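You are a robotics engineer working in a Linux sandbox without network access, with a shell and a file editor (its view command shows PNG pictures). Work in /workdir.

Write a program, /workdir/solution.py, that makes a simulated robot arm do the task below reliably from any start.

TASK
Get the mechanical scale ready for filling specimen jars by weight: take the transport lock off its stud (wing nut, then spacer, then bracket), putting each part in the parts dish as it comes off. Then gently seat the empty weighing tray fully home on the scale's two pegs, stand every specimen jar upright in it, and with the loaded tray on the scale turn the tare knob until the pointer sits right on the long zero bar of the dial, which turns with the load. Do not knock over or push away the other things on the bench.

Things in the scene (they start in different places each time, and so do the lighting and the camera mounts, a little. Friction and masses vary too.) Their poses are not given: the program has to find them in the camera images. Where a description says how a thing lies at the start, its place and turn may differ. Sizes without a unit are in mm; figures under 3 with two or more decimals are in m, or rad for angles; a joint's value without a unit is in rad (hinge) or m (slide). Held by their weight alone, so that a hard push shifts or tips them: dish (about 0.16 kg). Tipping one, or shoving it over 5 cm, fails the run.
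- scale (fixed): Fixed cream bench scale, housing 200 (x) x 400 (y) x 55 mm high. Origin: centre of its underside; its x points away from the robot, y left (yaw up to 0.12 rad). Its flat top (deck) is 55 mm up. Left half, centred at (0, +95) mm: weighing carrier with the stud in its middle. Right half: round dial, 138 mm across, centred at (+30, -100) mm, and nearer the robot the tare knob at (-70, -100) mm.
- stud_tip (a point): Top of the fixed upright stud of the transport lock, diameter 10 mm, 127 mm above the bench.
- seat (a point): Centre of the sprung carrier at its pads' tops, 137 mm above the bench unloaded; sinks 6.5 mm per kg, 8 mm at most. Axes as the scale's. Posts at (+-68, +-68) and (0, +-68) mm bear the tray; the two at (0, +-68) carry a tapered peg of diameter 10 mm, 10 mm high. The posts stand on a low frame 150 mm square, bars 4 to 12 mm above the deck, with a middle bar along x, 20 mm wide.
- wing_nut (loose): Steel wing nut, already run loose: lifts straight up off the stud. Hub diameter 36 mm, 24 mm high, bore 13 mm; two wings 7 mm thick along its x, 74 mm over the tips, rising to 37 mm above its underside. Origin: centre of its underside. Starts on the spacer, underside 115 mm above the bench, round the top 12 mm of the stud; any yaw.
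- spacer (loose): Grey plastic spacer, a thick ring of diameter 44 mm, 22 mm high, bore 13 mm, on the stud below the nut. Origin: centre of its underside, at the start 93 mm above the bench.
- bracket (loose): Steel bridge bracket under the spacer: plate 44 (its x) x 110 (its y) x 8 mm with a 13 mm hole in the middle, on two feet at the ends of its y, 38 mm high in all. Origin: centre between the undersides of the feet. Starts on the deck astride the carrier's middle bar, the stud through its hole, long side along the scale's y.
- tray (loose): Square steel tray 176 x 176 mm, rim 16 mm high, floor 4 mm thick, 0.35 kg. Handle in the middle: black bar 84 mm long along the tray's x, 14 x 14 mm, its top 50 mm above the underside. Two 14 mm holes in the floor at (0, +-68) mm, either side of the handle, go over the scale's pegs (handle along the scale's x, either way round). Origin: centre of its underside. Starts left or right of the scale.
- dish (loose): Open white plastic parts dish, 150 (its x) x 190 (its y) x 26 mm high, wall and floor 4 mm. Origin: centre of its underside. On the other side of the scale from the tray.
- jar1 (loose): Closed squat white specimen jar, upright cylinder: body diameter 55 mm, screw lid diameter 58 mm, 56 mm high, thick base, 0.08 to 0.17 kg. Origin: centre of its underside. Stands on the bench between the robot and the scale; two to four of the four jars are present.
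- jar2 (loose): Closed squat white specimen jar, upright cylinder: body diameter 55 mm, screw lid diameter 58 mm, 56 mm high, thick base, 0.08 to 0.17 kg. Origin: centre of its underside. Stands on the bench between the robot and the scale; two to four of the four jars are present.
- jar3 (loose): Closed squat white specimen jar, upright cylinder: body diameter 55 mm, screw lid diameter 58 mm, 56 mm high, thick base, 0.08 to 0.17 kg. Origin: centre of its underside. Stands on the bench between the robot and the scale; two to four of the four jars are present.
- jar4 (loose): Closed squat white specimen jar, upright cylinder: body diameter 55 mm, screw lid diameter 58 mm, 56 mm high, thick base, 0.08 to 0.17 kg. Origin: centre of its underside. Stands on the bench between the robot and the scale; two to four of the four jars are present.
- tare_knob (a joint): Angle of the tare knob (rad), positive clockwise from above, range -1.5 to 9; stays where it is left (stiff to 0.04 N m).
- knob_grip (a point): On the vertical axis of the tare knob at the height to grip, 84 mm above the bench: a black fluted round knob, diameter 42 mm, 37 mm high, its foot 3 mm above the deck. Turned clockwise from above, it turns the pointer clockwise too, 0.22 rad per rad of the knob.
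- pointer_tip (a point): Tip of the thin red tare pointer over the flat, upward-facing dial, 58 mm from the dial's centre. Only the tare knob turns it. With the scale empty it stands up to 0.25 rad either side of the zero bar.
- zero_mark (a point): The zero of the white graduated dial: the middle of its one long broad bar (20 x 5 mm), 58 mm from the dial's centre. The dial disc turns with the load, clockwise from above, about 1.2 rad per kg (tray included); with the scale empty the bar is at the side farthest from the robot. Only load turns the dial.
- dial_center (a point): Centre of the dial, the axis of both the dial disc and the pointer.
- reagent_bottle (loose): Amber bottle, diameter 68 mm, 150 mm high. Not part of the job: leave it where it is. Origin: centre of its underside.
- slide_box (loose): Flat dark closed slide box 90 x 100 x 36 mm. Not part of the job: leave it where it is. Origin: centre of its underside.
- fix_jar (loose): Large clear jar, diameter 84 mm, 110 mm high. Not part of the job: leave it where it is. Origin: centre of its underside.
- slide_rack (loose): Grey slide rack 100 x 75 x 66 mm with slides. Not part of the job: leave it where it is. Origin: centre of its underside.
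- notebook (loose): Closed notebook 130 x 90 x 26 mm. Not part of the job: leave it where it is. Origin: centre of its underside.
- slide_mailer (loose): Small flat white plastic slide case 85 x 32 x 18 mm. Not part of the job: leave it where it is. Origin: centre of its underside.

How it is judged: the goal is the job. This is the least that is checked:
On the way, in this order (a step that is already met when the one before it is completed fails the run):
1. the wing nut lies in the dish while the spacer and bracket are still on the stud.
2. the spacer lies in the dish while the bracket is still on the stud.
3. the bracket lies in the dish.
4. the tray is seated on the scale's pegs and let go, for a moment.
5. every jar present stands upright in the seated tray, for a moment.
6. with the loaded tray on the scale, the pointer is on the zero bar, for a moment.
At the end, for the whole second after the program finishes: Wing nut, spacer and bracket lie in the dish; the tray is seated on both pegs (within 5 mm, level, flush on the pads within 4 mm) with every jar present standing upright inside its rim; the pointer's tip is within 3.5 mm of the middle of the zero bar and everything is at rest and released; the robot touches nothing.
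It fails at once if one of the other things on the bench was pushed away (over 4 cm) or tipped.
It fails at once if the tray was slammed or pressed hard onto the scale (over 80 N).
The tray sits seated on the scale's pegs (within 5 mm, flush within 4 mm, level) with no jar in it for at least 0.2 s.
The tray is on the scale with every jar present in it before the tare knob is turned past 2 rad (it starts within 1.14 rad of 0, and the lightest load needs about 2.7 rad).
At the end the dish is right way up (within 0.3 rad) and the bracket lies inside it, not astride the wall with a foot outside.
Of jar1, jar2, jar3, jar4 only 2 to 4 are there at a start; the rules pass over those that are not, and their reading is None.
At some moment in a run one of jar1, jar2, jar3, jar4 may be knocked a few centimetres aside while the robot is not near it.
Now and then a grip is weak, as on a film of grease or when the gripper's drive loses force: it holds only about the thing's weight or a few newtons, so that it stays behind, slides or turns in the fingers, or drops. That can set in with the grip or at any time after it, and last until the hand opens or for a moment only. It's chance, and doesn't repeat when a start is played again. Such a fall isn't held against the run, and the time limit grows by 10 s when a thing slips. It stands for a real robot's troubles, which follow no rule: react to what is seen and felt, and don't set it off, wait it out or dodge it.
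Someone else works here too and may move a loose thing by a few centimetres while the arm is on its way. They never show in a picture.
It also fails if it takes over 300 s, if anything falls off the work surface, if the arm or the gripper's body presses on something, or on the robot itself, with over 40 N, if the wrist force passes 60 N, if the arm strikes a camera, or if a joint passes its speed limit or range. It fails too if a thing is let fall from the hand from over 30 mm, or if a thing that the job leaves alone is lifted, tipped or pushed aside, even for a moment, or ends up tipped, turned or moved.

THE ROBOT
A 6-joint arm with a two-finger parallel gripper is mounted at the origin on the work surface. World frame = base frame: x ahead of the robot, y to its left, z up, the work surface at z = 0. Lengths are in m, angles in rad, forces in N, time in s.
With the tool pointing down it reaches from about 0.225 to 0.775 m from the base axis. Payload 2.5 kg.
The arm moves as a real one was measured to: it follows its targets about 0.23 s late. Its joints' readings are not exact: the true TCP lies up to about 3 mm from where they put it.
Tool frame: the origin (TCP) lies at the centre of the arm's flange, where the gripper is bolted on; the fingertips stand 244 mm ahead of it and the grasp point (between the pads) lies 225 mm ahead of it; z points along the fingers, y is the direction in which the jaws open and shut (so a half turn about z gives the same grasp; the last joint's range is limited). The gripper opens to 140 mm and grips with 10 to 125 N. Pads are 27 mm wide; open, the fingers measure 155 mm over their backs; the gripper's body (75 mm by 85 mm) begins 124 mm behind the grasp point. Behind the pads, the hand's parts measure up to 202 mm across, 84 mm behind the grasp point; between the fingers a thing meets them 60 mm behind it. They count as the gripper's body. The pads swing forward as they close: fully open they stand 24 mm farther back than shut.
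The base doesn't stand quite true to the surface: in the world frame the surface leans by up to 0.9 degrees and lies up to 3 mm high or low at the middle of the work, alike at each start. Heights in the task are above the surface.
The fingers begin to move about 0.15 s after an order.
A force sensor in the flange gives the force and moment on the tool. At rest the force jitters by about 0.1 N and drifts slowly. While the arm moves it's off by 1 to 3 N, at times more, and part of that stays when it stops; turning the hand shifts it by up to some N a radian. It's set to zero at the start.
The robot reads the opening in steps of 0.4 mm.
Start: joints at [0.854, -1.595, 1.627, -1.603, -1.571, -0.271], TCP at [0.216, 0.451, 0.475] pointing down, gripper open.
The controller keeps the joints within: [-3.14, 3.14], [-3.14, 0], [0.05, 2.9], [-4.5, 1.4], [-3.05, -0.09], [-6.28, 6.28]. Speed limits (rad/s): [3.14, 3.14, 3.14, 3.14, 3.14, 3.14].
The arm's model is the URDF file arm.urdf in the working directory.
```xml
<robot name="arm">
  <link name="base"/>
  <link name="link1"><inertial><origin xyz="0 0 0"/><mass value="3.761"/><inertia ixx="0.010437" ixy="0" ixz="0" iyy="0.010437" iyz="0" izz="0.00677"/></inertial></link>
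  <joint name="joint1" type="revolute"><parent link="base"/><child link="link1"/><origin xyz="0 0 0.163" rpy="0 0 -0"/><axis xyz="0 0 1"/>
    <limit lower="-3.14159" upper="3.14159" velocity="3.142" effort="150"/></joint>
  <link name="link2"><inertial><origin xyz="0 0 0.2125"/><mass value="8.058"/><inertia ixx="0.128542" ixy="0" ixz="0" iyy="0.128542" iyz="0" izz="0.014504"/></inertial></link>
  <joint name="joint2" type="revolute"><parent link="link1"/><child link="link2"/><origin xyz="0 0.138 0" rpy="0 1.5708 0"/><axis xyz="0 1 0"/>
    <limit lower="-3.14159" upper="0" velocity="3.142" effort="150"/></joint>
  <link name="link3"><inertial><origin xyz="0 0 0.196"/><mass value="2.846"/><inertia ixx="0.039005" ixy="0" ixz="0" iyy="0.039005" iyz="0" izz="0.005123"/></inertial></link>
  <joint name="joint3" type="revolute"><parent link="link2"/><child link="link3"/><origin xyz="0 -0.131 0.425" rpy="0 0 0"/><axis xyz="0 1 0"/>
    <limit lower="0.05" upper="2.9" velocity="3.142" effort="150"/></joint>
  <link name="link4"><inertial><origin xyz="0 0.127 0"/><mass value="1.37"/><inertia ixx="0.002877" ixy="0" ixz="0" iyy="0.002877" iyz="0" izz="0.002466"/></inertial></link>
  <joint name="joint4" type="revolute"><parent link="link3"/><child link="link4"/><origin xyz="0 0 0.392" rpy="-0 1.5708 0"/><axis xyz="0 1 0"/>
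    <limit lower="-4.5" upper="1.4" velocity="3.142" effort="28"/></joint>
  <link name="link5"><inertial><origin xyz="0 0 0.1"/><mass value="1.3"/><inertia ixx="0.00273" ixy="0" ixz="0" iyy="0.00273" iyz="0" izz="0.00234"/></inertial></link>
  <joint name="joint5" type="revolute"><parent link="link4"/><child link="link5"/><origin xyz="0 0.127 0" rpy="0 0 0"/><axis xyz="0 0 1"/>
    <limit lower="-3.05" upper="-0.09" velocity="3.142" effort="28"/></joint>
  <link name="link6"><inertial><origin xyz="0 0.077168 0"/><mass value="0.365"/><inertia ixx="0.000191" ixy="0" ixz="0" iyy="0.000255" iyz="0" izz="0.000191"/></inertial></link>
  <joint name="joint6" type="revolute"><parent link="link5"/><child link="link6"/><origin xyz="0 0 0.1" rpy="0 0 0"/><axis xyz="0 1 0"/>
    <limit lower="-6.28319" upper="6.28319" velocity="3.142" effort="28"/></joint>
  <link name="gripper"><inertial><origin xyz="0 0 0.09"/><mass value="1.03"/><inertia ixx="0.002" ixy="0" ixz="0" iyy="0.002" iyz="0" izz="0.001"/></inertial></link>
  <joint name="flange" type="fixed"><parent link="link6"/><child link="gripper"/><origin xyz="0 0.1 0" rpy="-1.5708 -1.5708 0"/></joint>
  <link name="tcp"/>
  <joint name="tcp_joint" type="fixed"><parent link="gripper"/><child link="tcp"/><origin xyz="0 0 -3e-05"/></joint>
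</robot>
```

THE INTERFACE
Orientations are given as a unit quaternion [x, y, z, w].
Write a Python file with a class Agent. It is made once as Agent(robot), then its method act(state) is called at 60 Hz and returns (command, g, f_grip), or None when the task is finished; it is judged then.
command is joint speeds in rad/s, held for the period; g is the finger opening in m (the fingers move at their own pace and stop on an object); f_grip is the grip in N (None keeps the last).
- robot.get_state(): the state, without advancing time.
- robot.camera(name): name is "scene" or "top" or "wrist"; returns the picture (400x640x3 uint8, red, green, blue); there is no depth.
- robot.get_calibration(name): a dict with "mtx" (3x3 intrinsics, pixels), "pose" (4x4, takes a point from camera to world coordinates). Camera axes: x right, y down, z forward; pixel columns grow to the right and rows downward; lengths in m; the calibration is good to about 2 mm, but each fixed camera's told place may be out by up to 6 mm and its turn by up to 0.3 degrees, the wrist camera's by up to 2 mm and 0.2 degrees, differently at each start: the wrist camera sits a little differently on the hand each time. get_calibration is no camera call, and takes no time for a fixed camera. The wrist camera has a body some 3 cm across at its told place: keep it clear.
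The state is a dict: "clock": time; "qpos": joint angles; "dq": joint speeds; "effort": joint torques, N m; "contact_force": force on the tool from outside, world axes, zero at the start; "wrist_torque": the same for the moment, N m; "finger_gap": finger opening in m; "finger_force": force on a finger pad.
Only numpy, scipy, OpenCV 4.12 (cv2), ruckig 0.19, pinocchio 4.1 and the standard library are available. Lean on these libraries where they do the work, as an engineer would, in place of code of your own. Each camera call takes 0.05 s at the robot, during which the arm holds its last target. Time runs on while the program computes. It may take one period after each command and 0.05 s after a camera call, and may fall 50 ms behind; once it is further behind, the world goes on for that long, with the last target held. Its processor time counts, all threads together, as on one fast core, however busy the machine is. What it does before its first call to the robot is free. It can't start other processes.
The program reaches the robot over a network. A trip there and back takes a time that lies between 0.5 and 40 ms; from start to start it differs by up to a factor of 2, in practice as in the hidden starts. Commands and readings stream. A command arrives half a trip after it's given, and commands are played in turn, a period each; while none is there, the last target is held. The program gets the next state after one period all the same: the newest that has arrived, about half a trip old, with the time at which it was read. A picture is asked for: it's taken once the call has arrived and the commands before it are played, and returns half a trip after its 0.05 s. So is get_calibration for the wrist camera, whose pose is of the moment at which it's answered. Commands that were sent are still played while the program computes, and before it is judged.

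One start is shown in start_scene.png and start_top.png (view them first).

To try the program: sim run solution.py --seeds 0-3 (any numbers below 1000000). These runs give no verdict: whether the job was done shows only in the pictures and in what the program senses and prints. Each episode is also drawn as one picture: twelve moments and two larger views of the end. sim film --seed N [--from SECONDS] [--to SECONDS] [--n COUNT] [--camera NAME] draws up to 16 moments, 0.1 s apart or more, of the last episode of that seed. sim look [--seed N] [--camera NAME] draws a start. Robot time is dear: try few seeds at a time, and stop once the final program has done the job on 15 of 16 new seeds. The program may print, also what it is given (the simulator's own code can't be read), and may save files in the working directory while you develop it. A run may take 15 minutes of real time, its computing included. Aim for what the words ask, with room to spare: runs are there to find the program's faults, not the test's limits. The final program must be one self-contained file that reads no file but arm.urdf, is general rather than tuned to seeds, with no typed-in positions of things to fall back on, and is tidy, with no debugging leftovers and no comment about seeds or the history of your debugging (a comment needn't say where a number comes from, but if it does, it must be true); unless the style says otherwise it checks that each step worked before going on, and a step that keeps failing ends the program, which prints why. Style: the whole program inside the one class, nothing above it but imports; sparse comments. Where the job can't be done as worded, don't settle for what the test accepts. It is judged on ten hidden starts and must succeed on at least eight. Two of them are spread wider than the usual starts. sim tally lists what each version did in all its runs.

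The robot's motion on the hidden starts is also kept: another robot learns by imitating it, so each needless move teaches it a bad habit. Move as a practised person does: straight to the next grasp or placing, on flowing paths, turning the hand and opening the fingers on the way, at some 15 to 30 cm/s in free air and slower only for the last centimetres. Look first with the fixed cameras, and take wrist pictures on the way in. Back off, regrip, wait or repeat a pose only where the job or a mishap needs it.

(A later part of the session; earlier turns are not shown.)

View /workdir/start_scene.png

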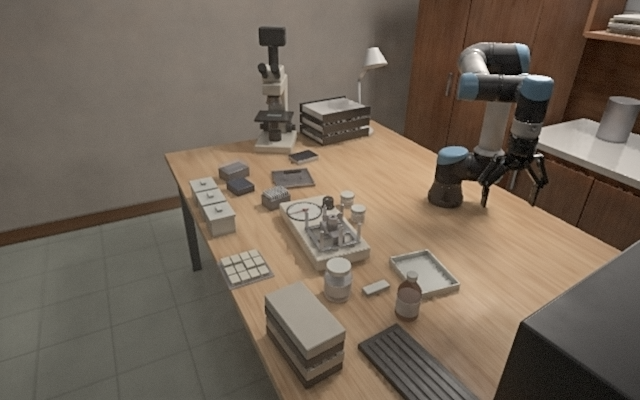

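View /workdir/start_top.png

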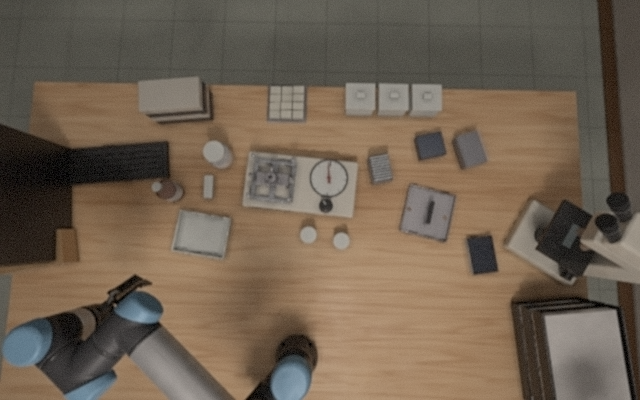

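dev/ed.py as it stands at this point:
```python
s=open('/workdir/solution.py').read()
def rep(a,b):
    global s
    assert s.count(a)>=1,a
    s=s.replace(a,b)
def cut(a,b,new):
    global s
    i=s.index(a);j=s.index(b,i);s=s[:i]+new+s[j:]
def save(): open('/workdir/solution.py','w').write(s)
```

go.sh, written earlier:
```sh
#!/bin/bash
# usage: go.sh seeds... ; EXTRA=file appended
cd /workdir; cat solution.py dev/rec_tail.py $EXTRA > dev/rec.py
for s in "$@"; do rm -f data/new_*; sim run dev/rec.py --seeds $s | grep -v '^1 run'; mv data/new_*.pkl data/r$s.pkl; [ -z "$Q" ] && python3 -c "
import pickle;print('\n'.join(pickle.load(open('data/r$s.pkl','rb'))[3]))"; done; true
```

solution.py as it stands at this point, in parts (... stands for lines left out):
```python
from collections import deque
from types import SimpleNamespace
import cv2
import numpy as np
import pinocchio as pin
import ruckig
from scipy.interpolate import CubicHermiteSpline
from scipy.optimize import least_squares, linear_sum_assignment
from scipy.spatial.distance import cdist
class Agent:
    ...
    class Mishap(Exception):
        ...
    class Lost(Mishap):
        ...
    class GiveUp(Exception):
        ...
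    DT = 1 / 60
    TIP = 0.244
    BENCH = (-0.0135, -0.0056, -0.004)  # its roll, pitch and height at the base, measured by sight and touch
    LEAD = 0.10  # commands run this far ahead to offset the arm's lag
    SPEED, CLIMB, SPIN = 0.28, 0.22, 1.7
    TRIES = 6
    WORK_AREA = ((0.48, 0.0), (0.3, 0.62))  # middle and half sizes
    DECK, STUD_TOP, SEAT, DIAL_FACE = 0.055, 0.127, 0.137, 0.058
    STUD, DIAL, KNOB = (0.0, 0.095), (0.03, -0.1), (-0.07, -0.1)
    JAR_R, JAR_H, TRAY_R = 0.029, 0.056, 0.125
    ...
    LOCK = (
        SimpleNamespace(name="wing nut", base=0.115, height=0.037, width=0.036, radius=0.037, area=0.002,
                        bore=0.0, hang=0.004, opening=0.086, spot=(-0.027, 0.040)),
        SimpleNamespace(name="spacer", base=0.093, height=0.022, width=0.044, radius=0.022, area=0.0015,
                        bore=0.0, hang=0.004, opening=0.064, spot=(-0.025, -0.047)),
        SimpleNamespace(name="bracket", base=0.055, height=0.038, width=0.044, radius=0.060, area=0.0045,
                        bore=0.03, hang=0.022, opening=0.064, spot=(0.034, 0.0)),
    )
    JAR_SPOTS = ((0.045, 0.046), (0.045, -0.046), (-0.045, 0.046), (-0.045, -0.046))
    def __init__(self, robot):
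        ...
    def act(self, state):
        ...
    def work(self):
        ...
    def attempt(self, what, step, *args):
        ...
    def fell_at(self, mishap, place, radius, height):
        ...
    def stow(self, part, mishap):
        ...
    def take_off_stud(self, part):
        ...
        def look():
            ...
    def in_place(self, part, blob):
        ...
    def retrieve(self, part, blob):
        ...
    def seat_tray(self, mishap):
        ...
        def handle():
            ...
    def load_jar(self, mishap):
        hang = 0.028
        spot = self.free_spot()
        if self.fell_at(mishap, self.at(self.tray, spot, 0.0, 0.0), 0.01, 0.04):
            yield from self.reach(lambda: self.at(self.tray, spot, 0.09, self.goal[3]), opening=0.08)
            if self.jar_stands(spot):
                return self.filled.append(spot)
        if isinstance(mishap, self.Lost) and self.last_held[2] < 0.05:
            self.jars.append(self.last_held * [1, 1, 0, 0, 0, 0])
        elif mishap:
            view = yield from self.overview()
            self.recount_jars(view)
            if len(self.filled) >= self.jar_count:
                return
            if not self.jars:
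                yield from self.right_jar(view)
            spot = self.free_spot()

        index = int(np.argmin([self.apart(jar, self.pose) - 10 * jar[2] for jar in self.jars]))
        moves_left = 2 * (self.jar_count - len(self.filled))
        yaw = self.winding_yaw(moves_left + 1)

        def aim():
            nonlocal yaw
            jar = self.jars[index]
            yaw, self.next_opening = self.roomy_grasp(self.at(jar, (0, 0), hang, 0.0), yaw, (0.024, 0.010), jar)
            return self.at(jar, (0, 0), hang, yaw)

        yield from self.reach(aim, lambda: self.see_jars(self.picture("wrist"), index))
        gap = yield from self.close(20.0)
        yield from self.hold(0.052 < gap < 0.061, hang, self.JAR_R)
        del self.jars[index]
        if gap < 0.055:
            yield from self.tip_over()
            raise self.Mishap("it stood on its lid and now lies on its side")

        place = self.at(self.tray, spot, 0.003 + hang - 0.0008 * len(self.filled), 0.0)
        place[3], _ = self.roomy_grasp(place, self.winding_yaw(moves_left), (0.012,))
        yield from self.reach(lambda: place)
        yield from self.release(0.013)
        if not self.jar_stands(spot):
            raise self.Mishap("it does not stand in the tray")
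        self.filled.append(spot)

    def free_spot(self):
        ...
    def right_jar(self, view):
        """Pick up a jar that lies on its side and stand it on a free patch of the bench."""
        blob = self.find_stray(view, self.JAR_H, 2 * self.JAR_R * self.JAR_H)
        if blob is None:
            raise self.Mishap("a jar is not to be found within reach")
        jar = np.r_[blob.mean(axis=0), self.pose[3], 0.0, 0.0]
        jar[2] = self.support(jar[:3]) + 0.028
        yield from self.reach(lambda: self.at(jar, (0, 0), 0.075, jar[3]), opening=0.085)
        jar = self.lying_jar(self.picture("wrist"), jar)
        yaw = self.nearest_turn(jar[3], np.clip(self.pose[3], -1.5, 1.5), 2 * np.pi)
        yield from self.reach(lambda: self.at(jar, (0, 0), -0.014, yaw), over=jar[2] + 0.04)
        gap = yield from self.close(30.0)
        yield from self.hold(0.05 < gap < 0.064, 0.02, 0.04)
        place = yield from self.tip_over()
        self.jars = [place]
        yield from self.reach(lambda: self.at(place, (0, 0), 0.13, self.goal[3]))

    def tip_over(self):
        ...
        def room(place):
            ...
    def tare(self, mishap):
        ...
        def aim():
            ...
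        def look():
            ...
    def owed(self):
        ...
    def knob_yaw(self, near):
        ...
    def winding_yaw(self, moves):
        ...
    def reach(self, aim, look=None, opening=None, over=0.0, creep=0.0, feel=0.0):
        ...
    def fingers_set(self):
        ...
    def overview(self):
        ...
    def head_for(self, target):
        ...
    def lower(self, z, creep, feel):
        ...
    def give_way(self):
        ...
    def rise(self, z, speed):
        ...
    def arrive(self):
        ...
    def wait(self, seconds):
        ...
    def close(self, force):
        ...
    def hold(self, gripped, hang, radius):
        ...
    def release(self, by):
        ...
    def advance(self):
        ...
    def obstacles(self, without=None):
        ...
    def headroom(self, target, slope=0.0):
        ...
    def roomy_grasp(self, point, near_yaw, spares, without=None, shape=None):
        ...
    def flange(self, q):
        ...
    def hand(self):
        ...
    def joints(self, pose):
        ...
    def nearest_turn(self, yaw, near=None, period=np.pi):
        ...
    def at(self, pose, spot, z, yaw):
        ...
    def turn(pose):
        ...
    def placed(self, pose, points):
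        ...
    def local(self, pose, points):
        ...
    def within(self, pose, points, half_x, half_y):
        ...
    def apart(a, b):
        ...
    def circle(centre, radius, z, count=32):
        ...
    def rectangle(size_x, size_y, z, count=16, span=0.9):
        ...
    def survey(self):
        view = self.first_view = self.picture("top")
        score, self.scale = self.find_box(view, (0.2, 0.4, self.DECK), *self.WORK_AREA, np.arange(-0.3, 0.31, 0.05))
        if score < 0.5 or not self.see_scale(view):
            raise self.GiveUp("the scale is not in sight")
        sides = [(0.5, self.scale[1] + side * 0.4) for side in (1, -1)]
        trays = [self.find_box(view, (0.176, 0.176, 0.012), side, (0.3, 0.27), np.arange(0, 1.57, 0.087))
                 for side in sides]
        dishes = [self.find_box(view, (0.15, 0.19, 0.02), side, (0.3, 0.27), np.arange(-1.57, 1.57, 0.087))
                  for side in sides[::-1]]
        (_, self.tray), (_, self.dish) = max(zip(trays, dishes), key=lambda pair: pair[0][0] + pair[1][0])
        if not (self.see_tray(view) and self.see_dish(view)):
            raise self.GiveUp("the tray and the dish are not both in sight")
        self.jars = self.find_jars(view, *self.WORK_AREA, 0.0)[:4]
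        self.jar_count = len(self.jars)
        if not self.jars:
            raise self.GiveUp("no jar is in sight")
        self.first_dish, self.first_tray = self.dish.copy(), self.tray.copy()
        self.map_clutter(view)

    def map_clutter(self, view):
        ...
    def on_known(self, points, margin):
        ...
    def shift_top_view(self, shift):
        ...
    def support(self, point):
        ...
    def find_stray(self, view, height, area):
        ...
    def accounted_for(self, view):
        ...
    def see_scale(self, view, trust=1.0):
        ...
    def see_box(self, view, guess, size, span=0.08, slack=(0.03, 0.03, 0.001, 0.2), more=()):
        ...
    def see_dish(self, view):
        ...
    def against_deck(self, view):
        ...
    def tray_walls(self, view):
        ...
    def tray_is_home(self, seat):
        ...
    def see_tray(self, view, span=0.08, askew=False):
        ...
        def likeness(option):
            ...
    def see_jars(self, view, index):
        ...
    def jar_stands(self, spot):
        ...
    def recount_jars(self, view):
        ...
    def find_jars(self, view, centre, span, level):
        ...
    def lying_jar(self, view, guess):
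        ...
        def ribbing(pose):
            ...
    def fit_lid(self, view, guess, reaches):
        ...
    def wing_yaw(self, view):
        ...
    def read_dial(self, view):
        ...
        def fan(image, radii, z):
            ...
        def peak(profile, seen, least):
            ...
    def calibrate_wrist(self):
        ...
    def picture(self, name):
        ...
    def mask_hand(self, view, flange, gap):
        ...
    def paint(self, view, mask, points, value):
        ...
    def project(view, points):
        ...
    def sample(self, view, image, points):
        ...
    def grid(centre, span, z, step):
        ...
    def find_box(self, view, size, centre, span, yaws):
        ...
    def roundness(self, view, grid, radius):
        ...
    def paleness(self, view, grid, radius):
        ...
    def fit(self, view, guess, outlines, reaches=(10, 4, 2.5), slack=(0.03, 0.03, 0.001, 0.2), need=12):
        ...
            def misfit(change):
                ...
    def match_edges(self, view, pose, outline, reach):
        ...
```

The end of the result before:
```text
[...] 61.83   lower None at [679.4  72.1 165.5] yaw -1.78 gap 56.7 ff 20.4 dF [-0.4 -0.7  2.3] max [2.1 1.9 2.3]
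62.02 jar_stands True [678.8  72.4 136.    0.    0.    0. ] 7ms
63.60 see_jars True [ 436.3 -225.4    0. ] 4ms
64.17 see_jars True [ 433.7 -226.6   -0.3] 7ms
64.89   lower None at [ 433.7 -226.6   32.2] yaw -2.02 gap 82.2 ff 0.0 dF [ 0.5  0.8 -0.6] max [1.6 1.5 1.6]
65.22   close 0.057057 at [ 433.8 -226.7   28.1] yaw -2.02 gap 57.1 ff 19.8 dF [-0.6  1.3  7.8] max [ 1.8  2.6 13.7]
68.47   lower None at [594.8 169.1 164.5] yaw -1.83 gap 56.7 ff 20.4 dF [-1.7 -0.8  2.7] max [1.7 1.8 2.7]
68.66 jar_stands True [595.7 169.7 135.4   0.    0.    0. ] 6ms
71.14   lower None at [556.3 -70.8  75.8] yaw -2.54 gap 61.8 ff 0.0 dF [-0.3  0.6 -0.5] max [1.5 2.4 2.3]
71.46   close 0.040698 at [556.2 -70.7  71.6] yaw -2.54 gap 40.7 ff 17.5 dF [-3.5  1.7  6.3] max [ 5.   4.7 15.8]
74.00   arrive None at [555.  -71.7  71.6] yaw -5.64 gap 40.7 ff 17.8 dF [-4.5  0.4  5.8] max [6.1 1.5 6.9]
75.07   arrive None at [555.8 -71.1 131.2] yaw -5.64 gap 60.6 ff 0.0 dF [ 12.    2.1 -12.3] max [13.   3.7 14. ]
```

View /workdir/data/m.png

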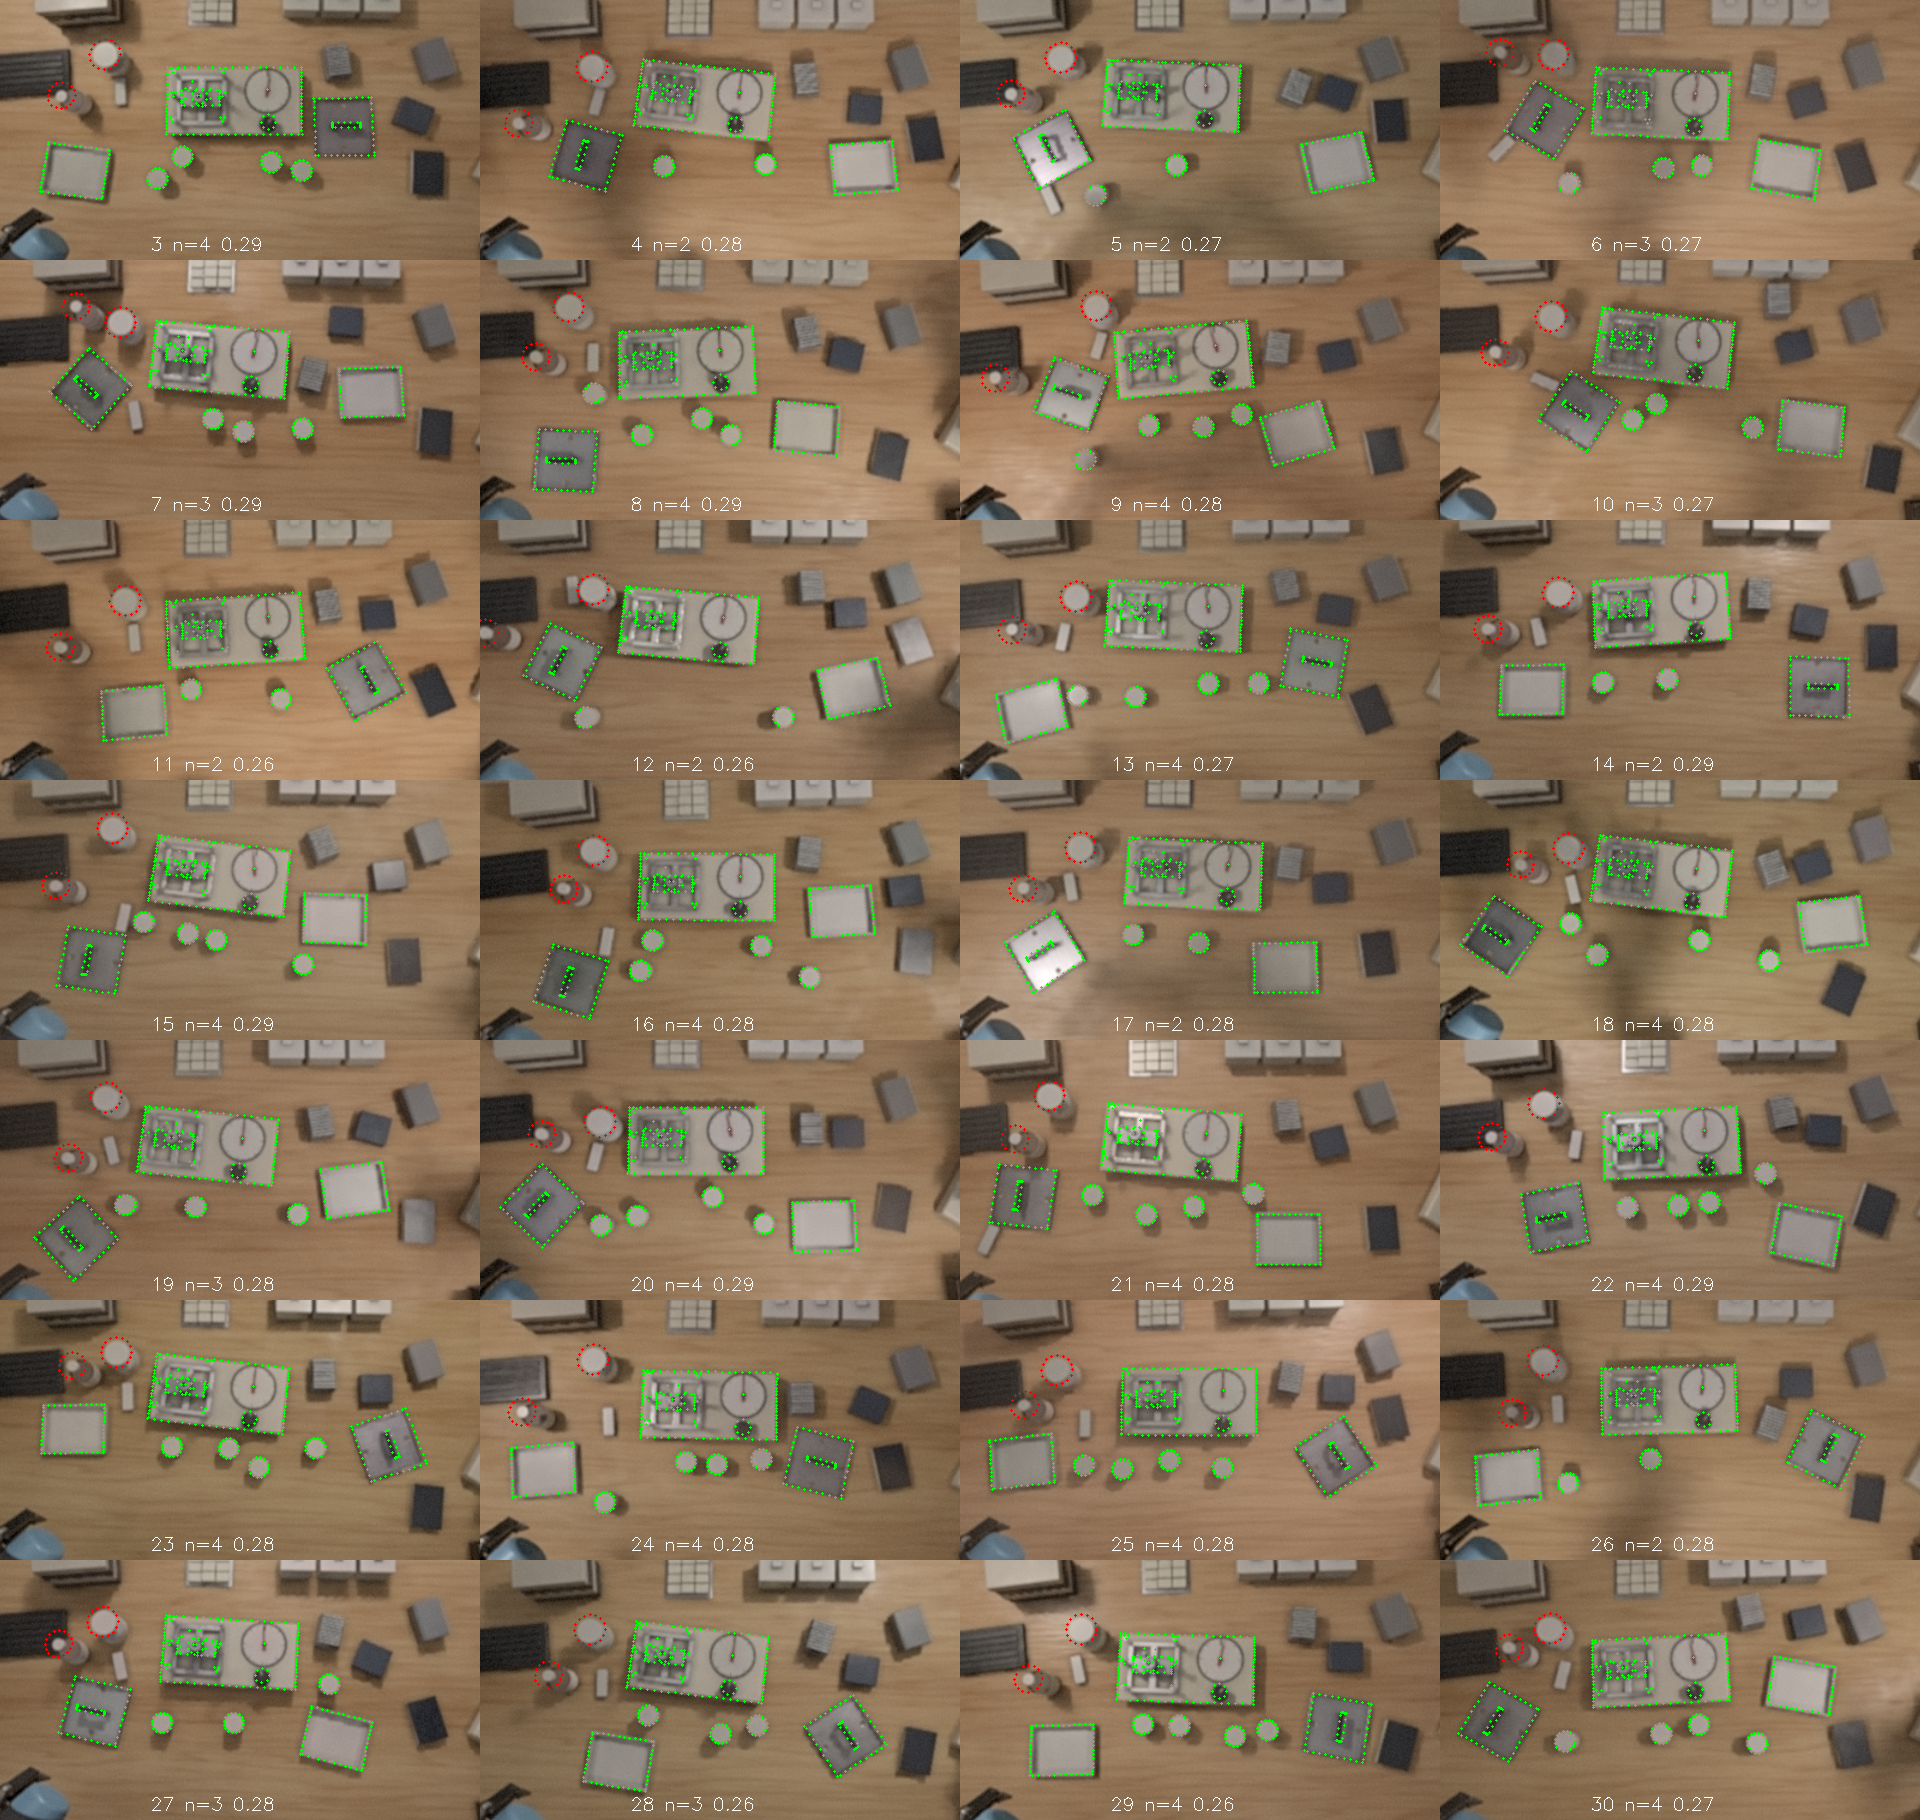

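```bash
cd /workdir/dev; python3 - <<'E'
from ed import *
rep('''        elif mishap:
            view = yield from self.overview()
            self.recount''','''        elif mishap or not self.jars:
            view = yield from self.overview()
            self.recount''')
rep('''            if not self.jars:
                yield from self.right_jar''','''            if len(self.jars) + len(self.filled) < self.jar_count:
                yield from self.right_jar''')
rep("self.jars = [place]","self.jars.append(place)")
save()
E
cat > d2.py <<'E'

_c=Agent.close
def close(s,f):
    g=yield from _c(s,f)
    if g>.055 and not hasattr(s,'did'): s.did=1;return .054
    return g
Agent.close=close
_r=Agent.reach
def reach(s,aim,*a,**k):
    if s.load and s.load.radius==s.TRAY_R and not hasattr(s,'did2'):
        s.did2=1;return (yield from _r(s,lambda:aim()+[.008,.004,0,0,0,0],*a,**k))
    return (yield from _r(s,aim,*a,**k))
Agent.reach=reach
DROPS=[(.022,.002,0)]
E
EXTRA="dev/inj.py dev/d2.py" ./go.sh 11 | grep -v 'see_scale\|see_dish\|rise\|read_dial'
```

```text
seed 11: ran (90.63 s, 0.73 s of it while the program computed)
  peaks (forces smoothed over 0.04 s; joint_speed as a share of its limit): {'wrist_N': 35.12, 'joint_speed': 0.82}; upsets: ['jar4 knocked at 25.7 s']
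  printed:
    Mishap while moving the spacer to the dish: it slipped out of the fingers
    Mishap while moving the spacer to the dish: it slipped out of the fingers
    Mishap while seating the tray: it is not fully home on the pegs
    Mishap while loading a jar: it stood on its lid and now lies on its side
    Done: lock in the dish, tray seated and loaded, pointer on zero.
seed 11 drawn, picture: /workdir/pics/film_14_11.png
0.00 see_tray True [ 449.  -426.3    0.   468.6    0.     0. ] 16ms
0.00 calibrate_wrist [ 82.8 -20.8  19.4] 13ms
2.07 wing_yaw 2.9321531433504737 8ms
3.21 wing_yaw 0.8377580409572782 8ms
4.91   lower None at [605.   65.5 122. ] yaw 0.84 gap 86.2 ff 0.0 dF [ 0.5 -0.6 -0.1] max [1.6 1.3 1.9]
5.36   close 0.033516 at [605.1  65.5 118.5] yaw 0.84 gap 33.5 ff 21.1 dF [-0.  -0.2  1.7] max [2.7 3.4 1.8]
8.41   lower None at [331.3 319.9   9.1] yaw 1.67 gap 33.5 ff 20.9 dF [ 0.4 -0.3 -0.3] max [2.1 1.6 1.8]
11.32   lower None at [605.   65.5 100.5] yaw 1.62 gap 63.8 ff 0.0 dF [ 0.1 -0.4 -0.2] max [1.  1.4 1.8]
11.64   close 0.041895 at [605.2  65.5  96.7] yaw 1.62 gap 41.9 ff 20.7 dF [-0.5 -0.1  2.9] max [ 3.   0.6 19.1]
13.40   lower None at [605.5  65.4 100.7] yaw 1.62 gap 63.8 ff 0.0 dF [ 0.4 -0.3 -1.4] max [1.  1.4 1.4]
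13.72   close 0.041895 at [605.6  65.5  96.7] yaw 1.62 gap 41.9 ff 20.7 dF [-0.6  0.   2.8] max [ 3.5  1.1 17.6]
14.52 DROP 0.022 [603.8  67.6 173.4]
16.60   lower None at [229.  436.8 240.1] yaw 1.65 gap 0.0 ff 0.0 dF [-0.4  0.7 -0.3] max [1.5 0.7 0.3]
16.75 see_tray True [ 455.9 -427.3    0.   477.3    0.     0. ] 16ms
16.75 find_stray 345 [564.2 106.9  68.2] 32ms
21.12   lower None at [564.1 106.9  72.6] yaw 3.22 gap 89.0 ff 0.0 dF [-0.1  1.3 -0.8] max [2.5 1.7 2.7]
21.54   close 0.042294 at [564.1 106.8  71.4] yaw 3.22 gap 42.3 ff 30.5 dF [ 0.2 -0.5  0.6] max [1.9 0.9 0.6]
24.61   lower None at [341.8 236.   17.9] yaw 4.80 gap 42.3 ff 33.0 dF [-6.3  0.1 35.7] max [16.6  1.4 47.8]
27.41   lower None at [606.5  65.9  80.9] yaw 4.77 gap 63.8 ff 0.0 dF [-0.1  0.6 -1.5] max [1.7 1.4 1.5]
27.73   close 0.043092 at [606.6  65.9  77. ] yaw 4.77 gap 43.1 ff 20.5 dF [-0.6  0.2  4.5] max [ 2.3  0.8 12.4]
31.35   lower None at [396.2 285.1  26.8] yaw 4.80 gap 43.1 ff 20.0 dF [ 0.7 -1.4 -0.4] max [1.7 1.9 1.7]
34.23 see_tray True [ 455.3 -427.     0.4  476.5    0.     0. ] 16ms
34.67 see_tray True [ 455.2 -427.6   -0.7  478.5    0.     0. ] 16ms
35.40   lower None at [ 455.1 -427.6   25.4] yaw 3.62 gap 49.9 ff 0.0 dF [ 0.5 -0.4 -1.2] max [2.3 1.4 1.2]
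35.78   close 0.01197 at [ 455.2 -427.7   21.7] yaw 3.62 gap 12.0 ff 51.0 dF [-0.7  0.7  4.5] max [ 4.6  9.5 11.6]
39.30   lower None at [614.4  69.9 164.4] yaw 3.20 gap 12.0 ff 51.1 dF [-1.  -0.3  8.8] max [ 1.7  1.8 10.1]
39.48 tray_is_home False [602.7  68.6 139.1  59.7   0.    0. ] 10ms
40.03 see_tray True [619.7  69.  137.1  57.4 148.3   3.5] 19ms
40.48 see_tray True [618.8  69.5 136.1  58.1 157.3  -3.6] 20ms
41.40   lower None at [622.2  69.7 161.9] yaw 3.20 gap 49.9 ff 0.0 dF [ 0.4 -0.  -0.4] max [1.1 0.8 1.9]
41.78   close 0.012369 at [622.2  69.7 157.9] yaw 3.20 gap 12.4 ff 51.3 dF [ 0.4 -0.1  0.7] max [1.  4.5 0.9]
43.67   lower None at [606.5  66.  157.2] yaw 3.20 gap 12.4 ff 51.1 dF [-0.1  0.2  0.9] max [2.5 1.1 1.2]
43.85 tray_is_home True [603.3  65.5 133.9  59.7   0.    0. ] 12ms
44.73 see_jars True [ 400.9 -164.6   -0. ] [470.9 113.5  -0. ] 8ms
45.11 see_jars True [ 400.9 -164.6   -0. ] [471.  114.6   0.1] 7ms
46.31   lower None at [471.  114.6  32.6] yaw 3.20 gap 82.2 ff 0.0 dF [ 0.2 -0.3 -0.3] max [1.5 1.6 2.5]
46.64   close 0.057057 at [471.1 114.5  28.5] yaw 3.20 gap 57.1 ff 19.8 dF [-2.  -0.7  7. ] max [ 3.8  1.  11.6]
49.83   lower None at [ 221.3 -277.5  123.6] yaw 4.33 gap 56.7 ff 20.2 dF [ 0.4  0.4 -2.3] max [1.7 1.5 2.6]
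52.71   lower None at [ 220.8 -278.3   32.9] yaw 4.33 gap 56.7 ff 20.6 dF [1.7 2.5 6.7] max [1.7 2.5 6.7]
56.29   lower None at [218.3 434.3 239.5] yaw 3.30 gap 96.6 ff 0.0 dF [-1.2  0.7  0.6] max [1.6 0.7 0.6]
56.44 find_stray 344 [ 220.6 -273.3   33.6] 48ms
59.72   lower None at [ 220.8 -271.4  109.2] yaw 3.30 gap 85.0 ff 0.0 dF [ 0.6 -1.5 -1.6] max [0.9 2.6 2.3]
59.72 lying_jar [ 222.3 -269.4   28.  1238.4    0.     0. ] 40ms
62.02   lower None at [ 222.3 -269.5   18.2] yaw 1.24 gap 85.0 ff 0.0 dF [-1.2 -0.1  0.2] max [2.9 1.5 2.2]
62.37   close 0.055460999999999996 at [ 222.3 -269.7   14.4] yaw 1.24 gap 55.5 ff 29.1 dF [-0.9  2.3  8.1] max [ 3.9  3.2 12.6]
64.98   lower None at [ 220.8 -277.2  119.9] yaw 4.33 gap 55.5 ff 30.1 dF [-0.7 -0.   0.4] max [1.2 0.8 0.9]
67.87   lower None at [ 220.6 -278.1   32.2] yaw 4.33 gap 55.5 ff 30.1 dF [ 0.1 -0.6 -1. ] max [0.7 1.7 2.6]
70.33   lower None at [ 219.9 -277.9  128.5] yaw 4.33 gap 95.4 ff 0.0 dF [-0.6 -1.6 -0.3] max [0.6 1.6 0.3]
70.33 see_jars True [ 400.8 -164.7   -0. ] [ 226.6 -260.6   -0.1] 8ms
70.63 see_jars True [ 400.8 -164.7   -0. ] [ 226.8 -260.5   -0.3] 8ms
71.38   lower None at [ 226.8 -260.5   32.3] yaw 4.28 gap 82.2 ff 0.0 dF [-0.5 -0.1 -0.5] max [1.6 1.4 1.7]
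71.71   close 0.057057 at [ 226.8 -260.7   28.1] yaw 4.28 gap 57.1 ff 19.2 dF [-0.3  2.6 10.3] max [ 0.9  4.3 15.1]
75.38   lower None at [645.4 114.  166.5] yaw 4.24 gap 56.7 ff 20.3 dF [-0.2 -0.2  2.3] max [1.3 1.3 2.3]
75.56 jar_stands True [644.7 113.5 137.2   0.    0.    0. ] 8ms
77.09 see_jars True [ 401.1 -165.5   -0. ] 4ms
77.81 see_jars True [ 400.9 -165.1   -0.3] 8ms
78.53   lower None at [ 401.  -165.1   32.3] yaw 4.19 gap 82.2 ff 0.0 dF [-1.1  0.9  0.2] max [2.  2.1 1.8]
78.86   close 0.057057 at [ 401.  -165.2   28.2] yaw 4.19 gap 57.1 ff 19.4 dF [-2.2  1.7  9. ] max [ 3.4  2.7 14.3]
81.86   lower None at [650.9  22.2 165.7] yaw 4.58 gap 56.7 ff 20.3 dF [-0.6 -0.3  2.5] max [1.4 1.9 2.5]
82.04 jar_stands True [650.3  23.4 136.2   0.    0.    0. ] 7ms
84.29   lower None at [ 545.5 -133.1   74.9] yaw 4.09 gap 61.8 ff 0.0 dF [-0.1  0.4 -0.9] max [0.9 1.6 2.6]
84.61   close 0.041097 at [ 545.7 -133.2   71.5] yaw 4.09 gap 41.1 ff 18.1 dF [-0.6  0.3  4.6] max [ 2.6  0.9 12. ]
87.28   arrive None at [ 546.2 -132.3   71.5] yaw 0.76 gap 41.1 ff 17.9 dF [ 6.3 -3.3 -6.2] max [6.6 4.4 6.2]
88.08   arrive None at [ 546.1 -132.3   71.5] yaw 0.96 gap 41.1 ff 17.9 dF [-0.4 -0.1  0.4] max [0.9 0.9 0.9]
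89.15   arrive None at [ 545.4 -132.7  131.1] yaw 0.96 gap 61.0 ff 0.0 dF [-6.  -2.2 -2.1] max [7.3 3.7 4. ]
```

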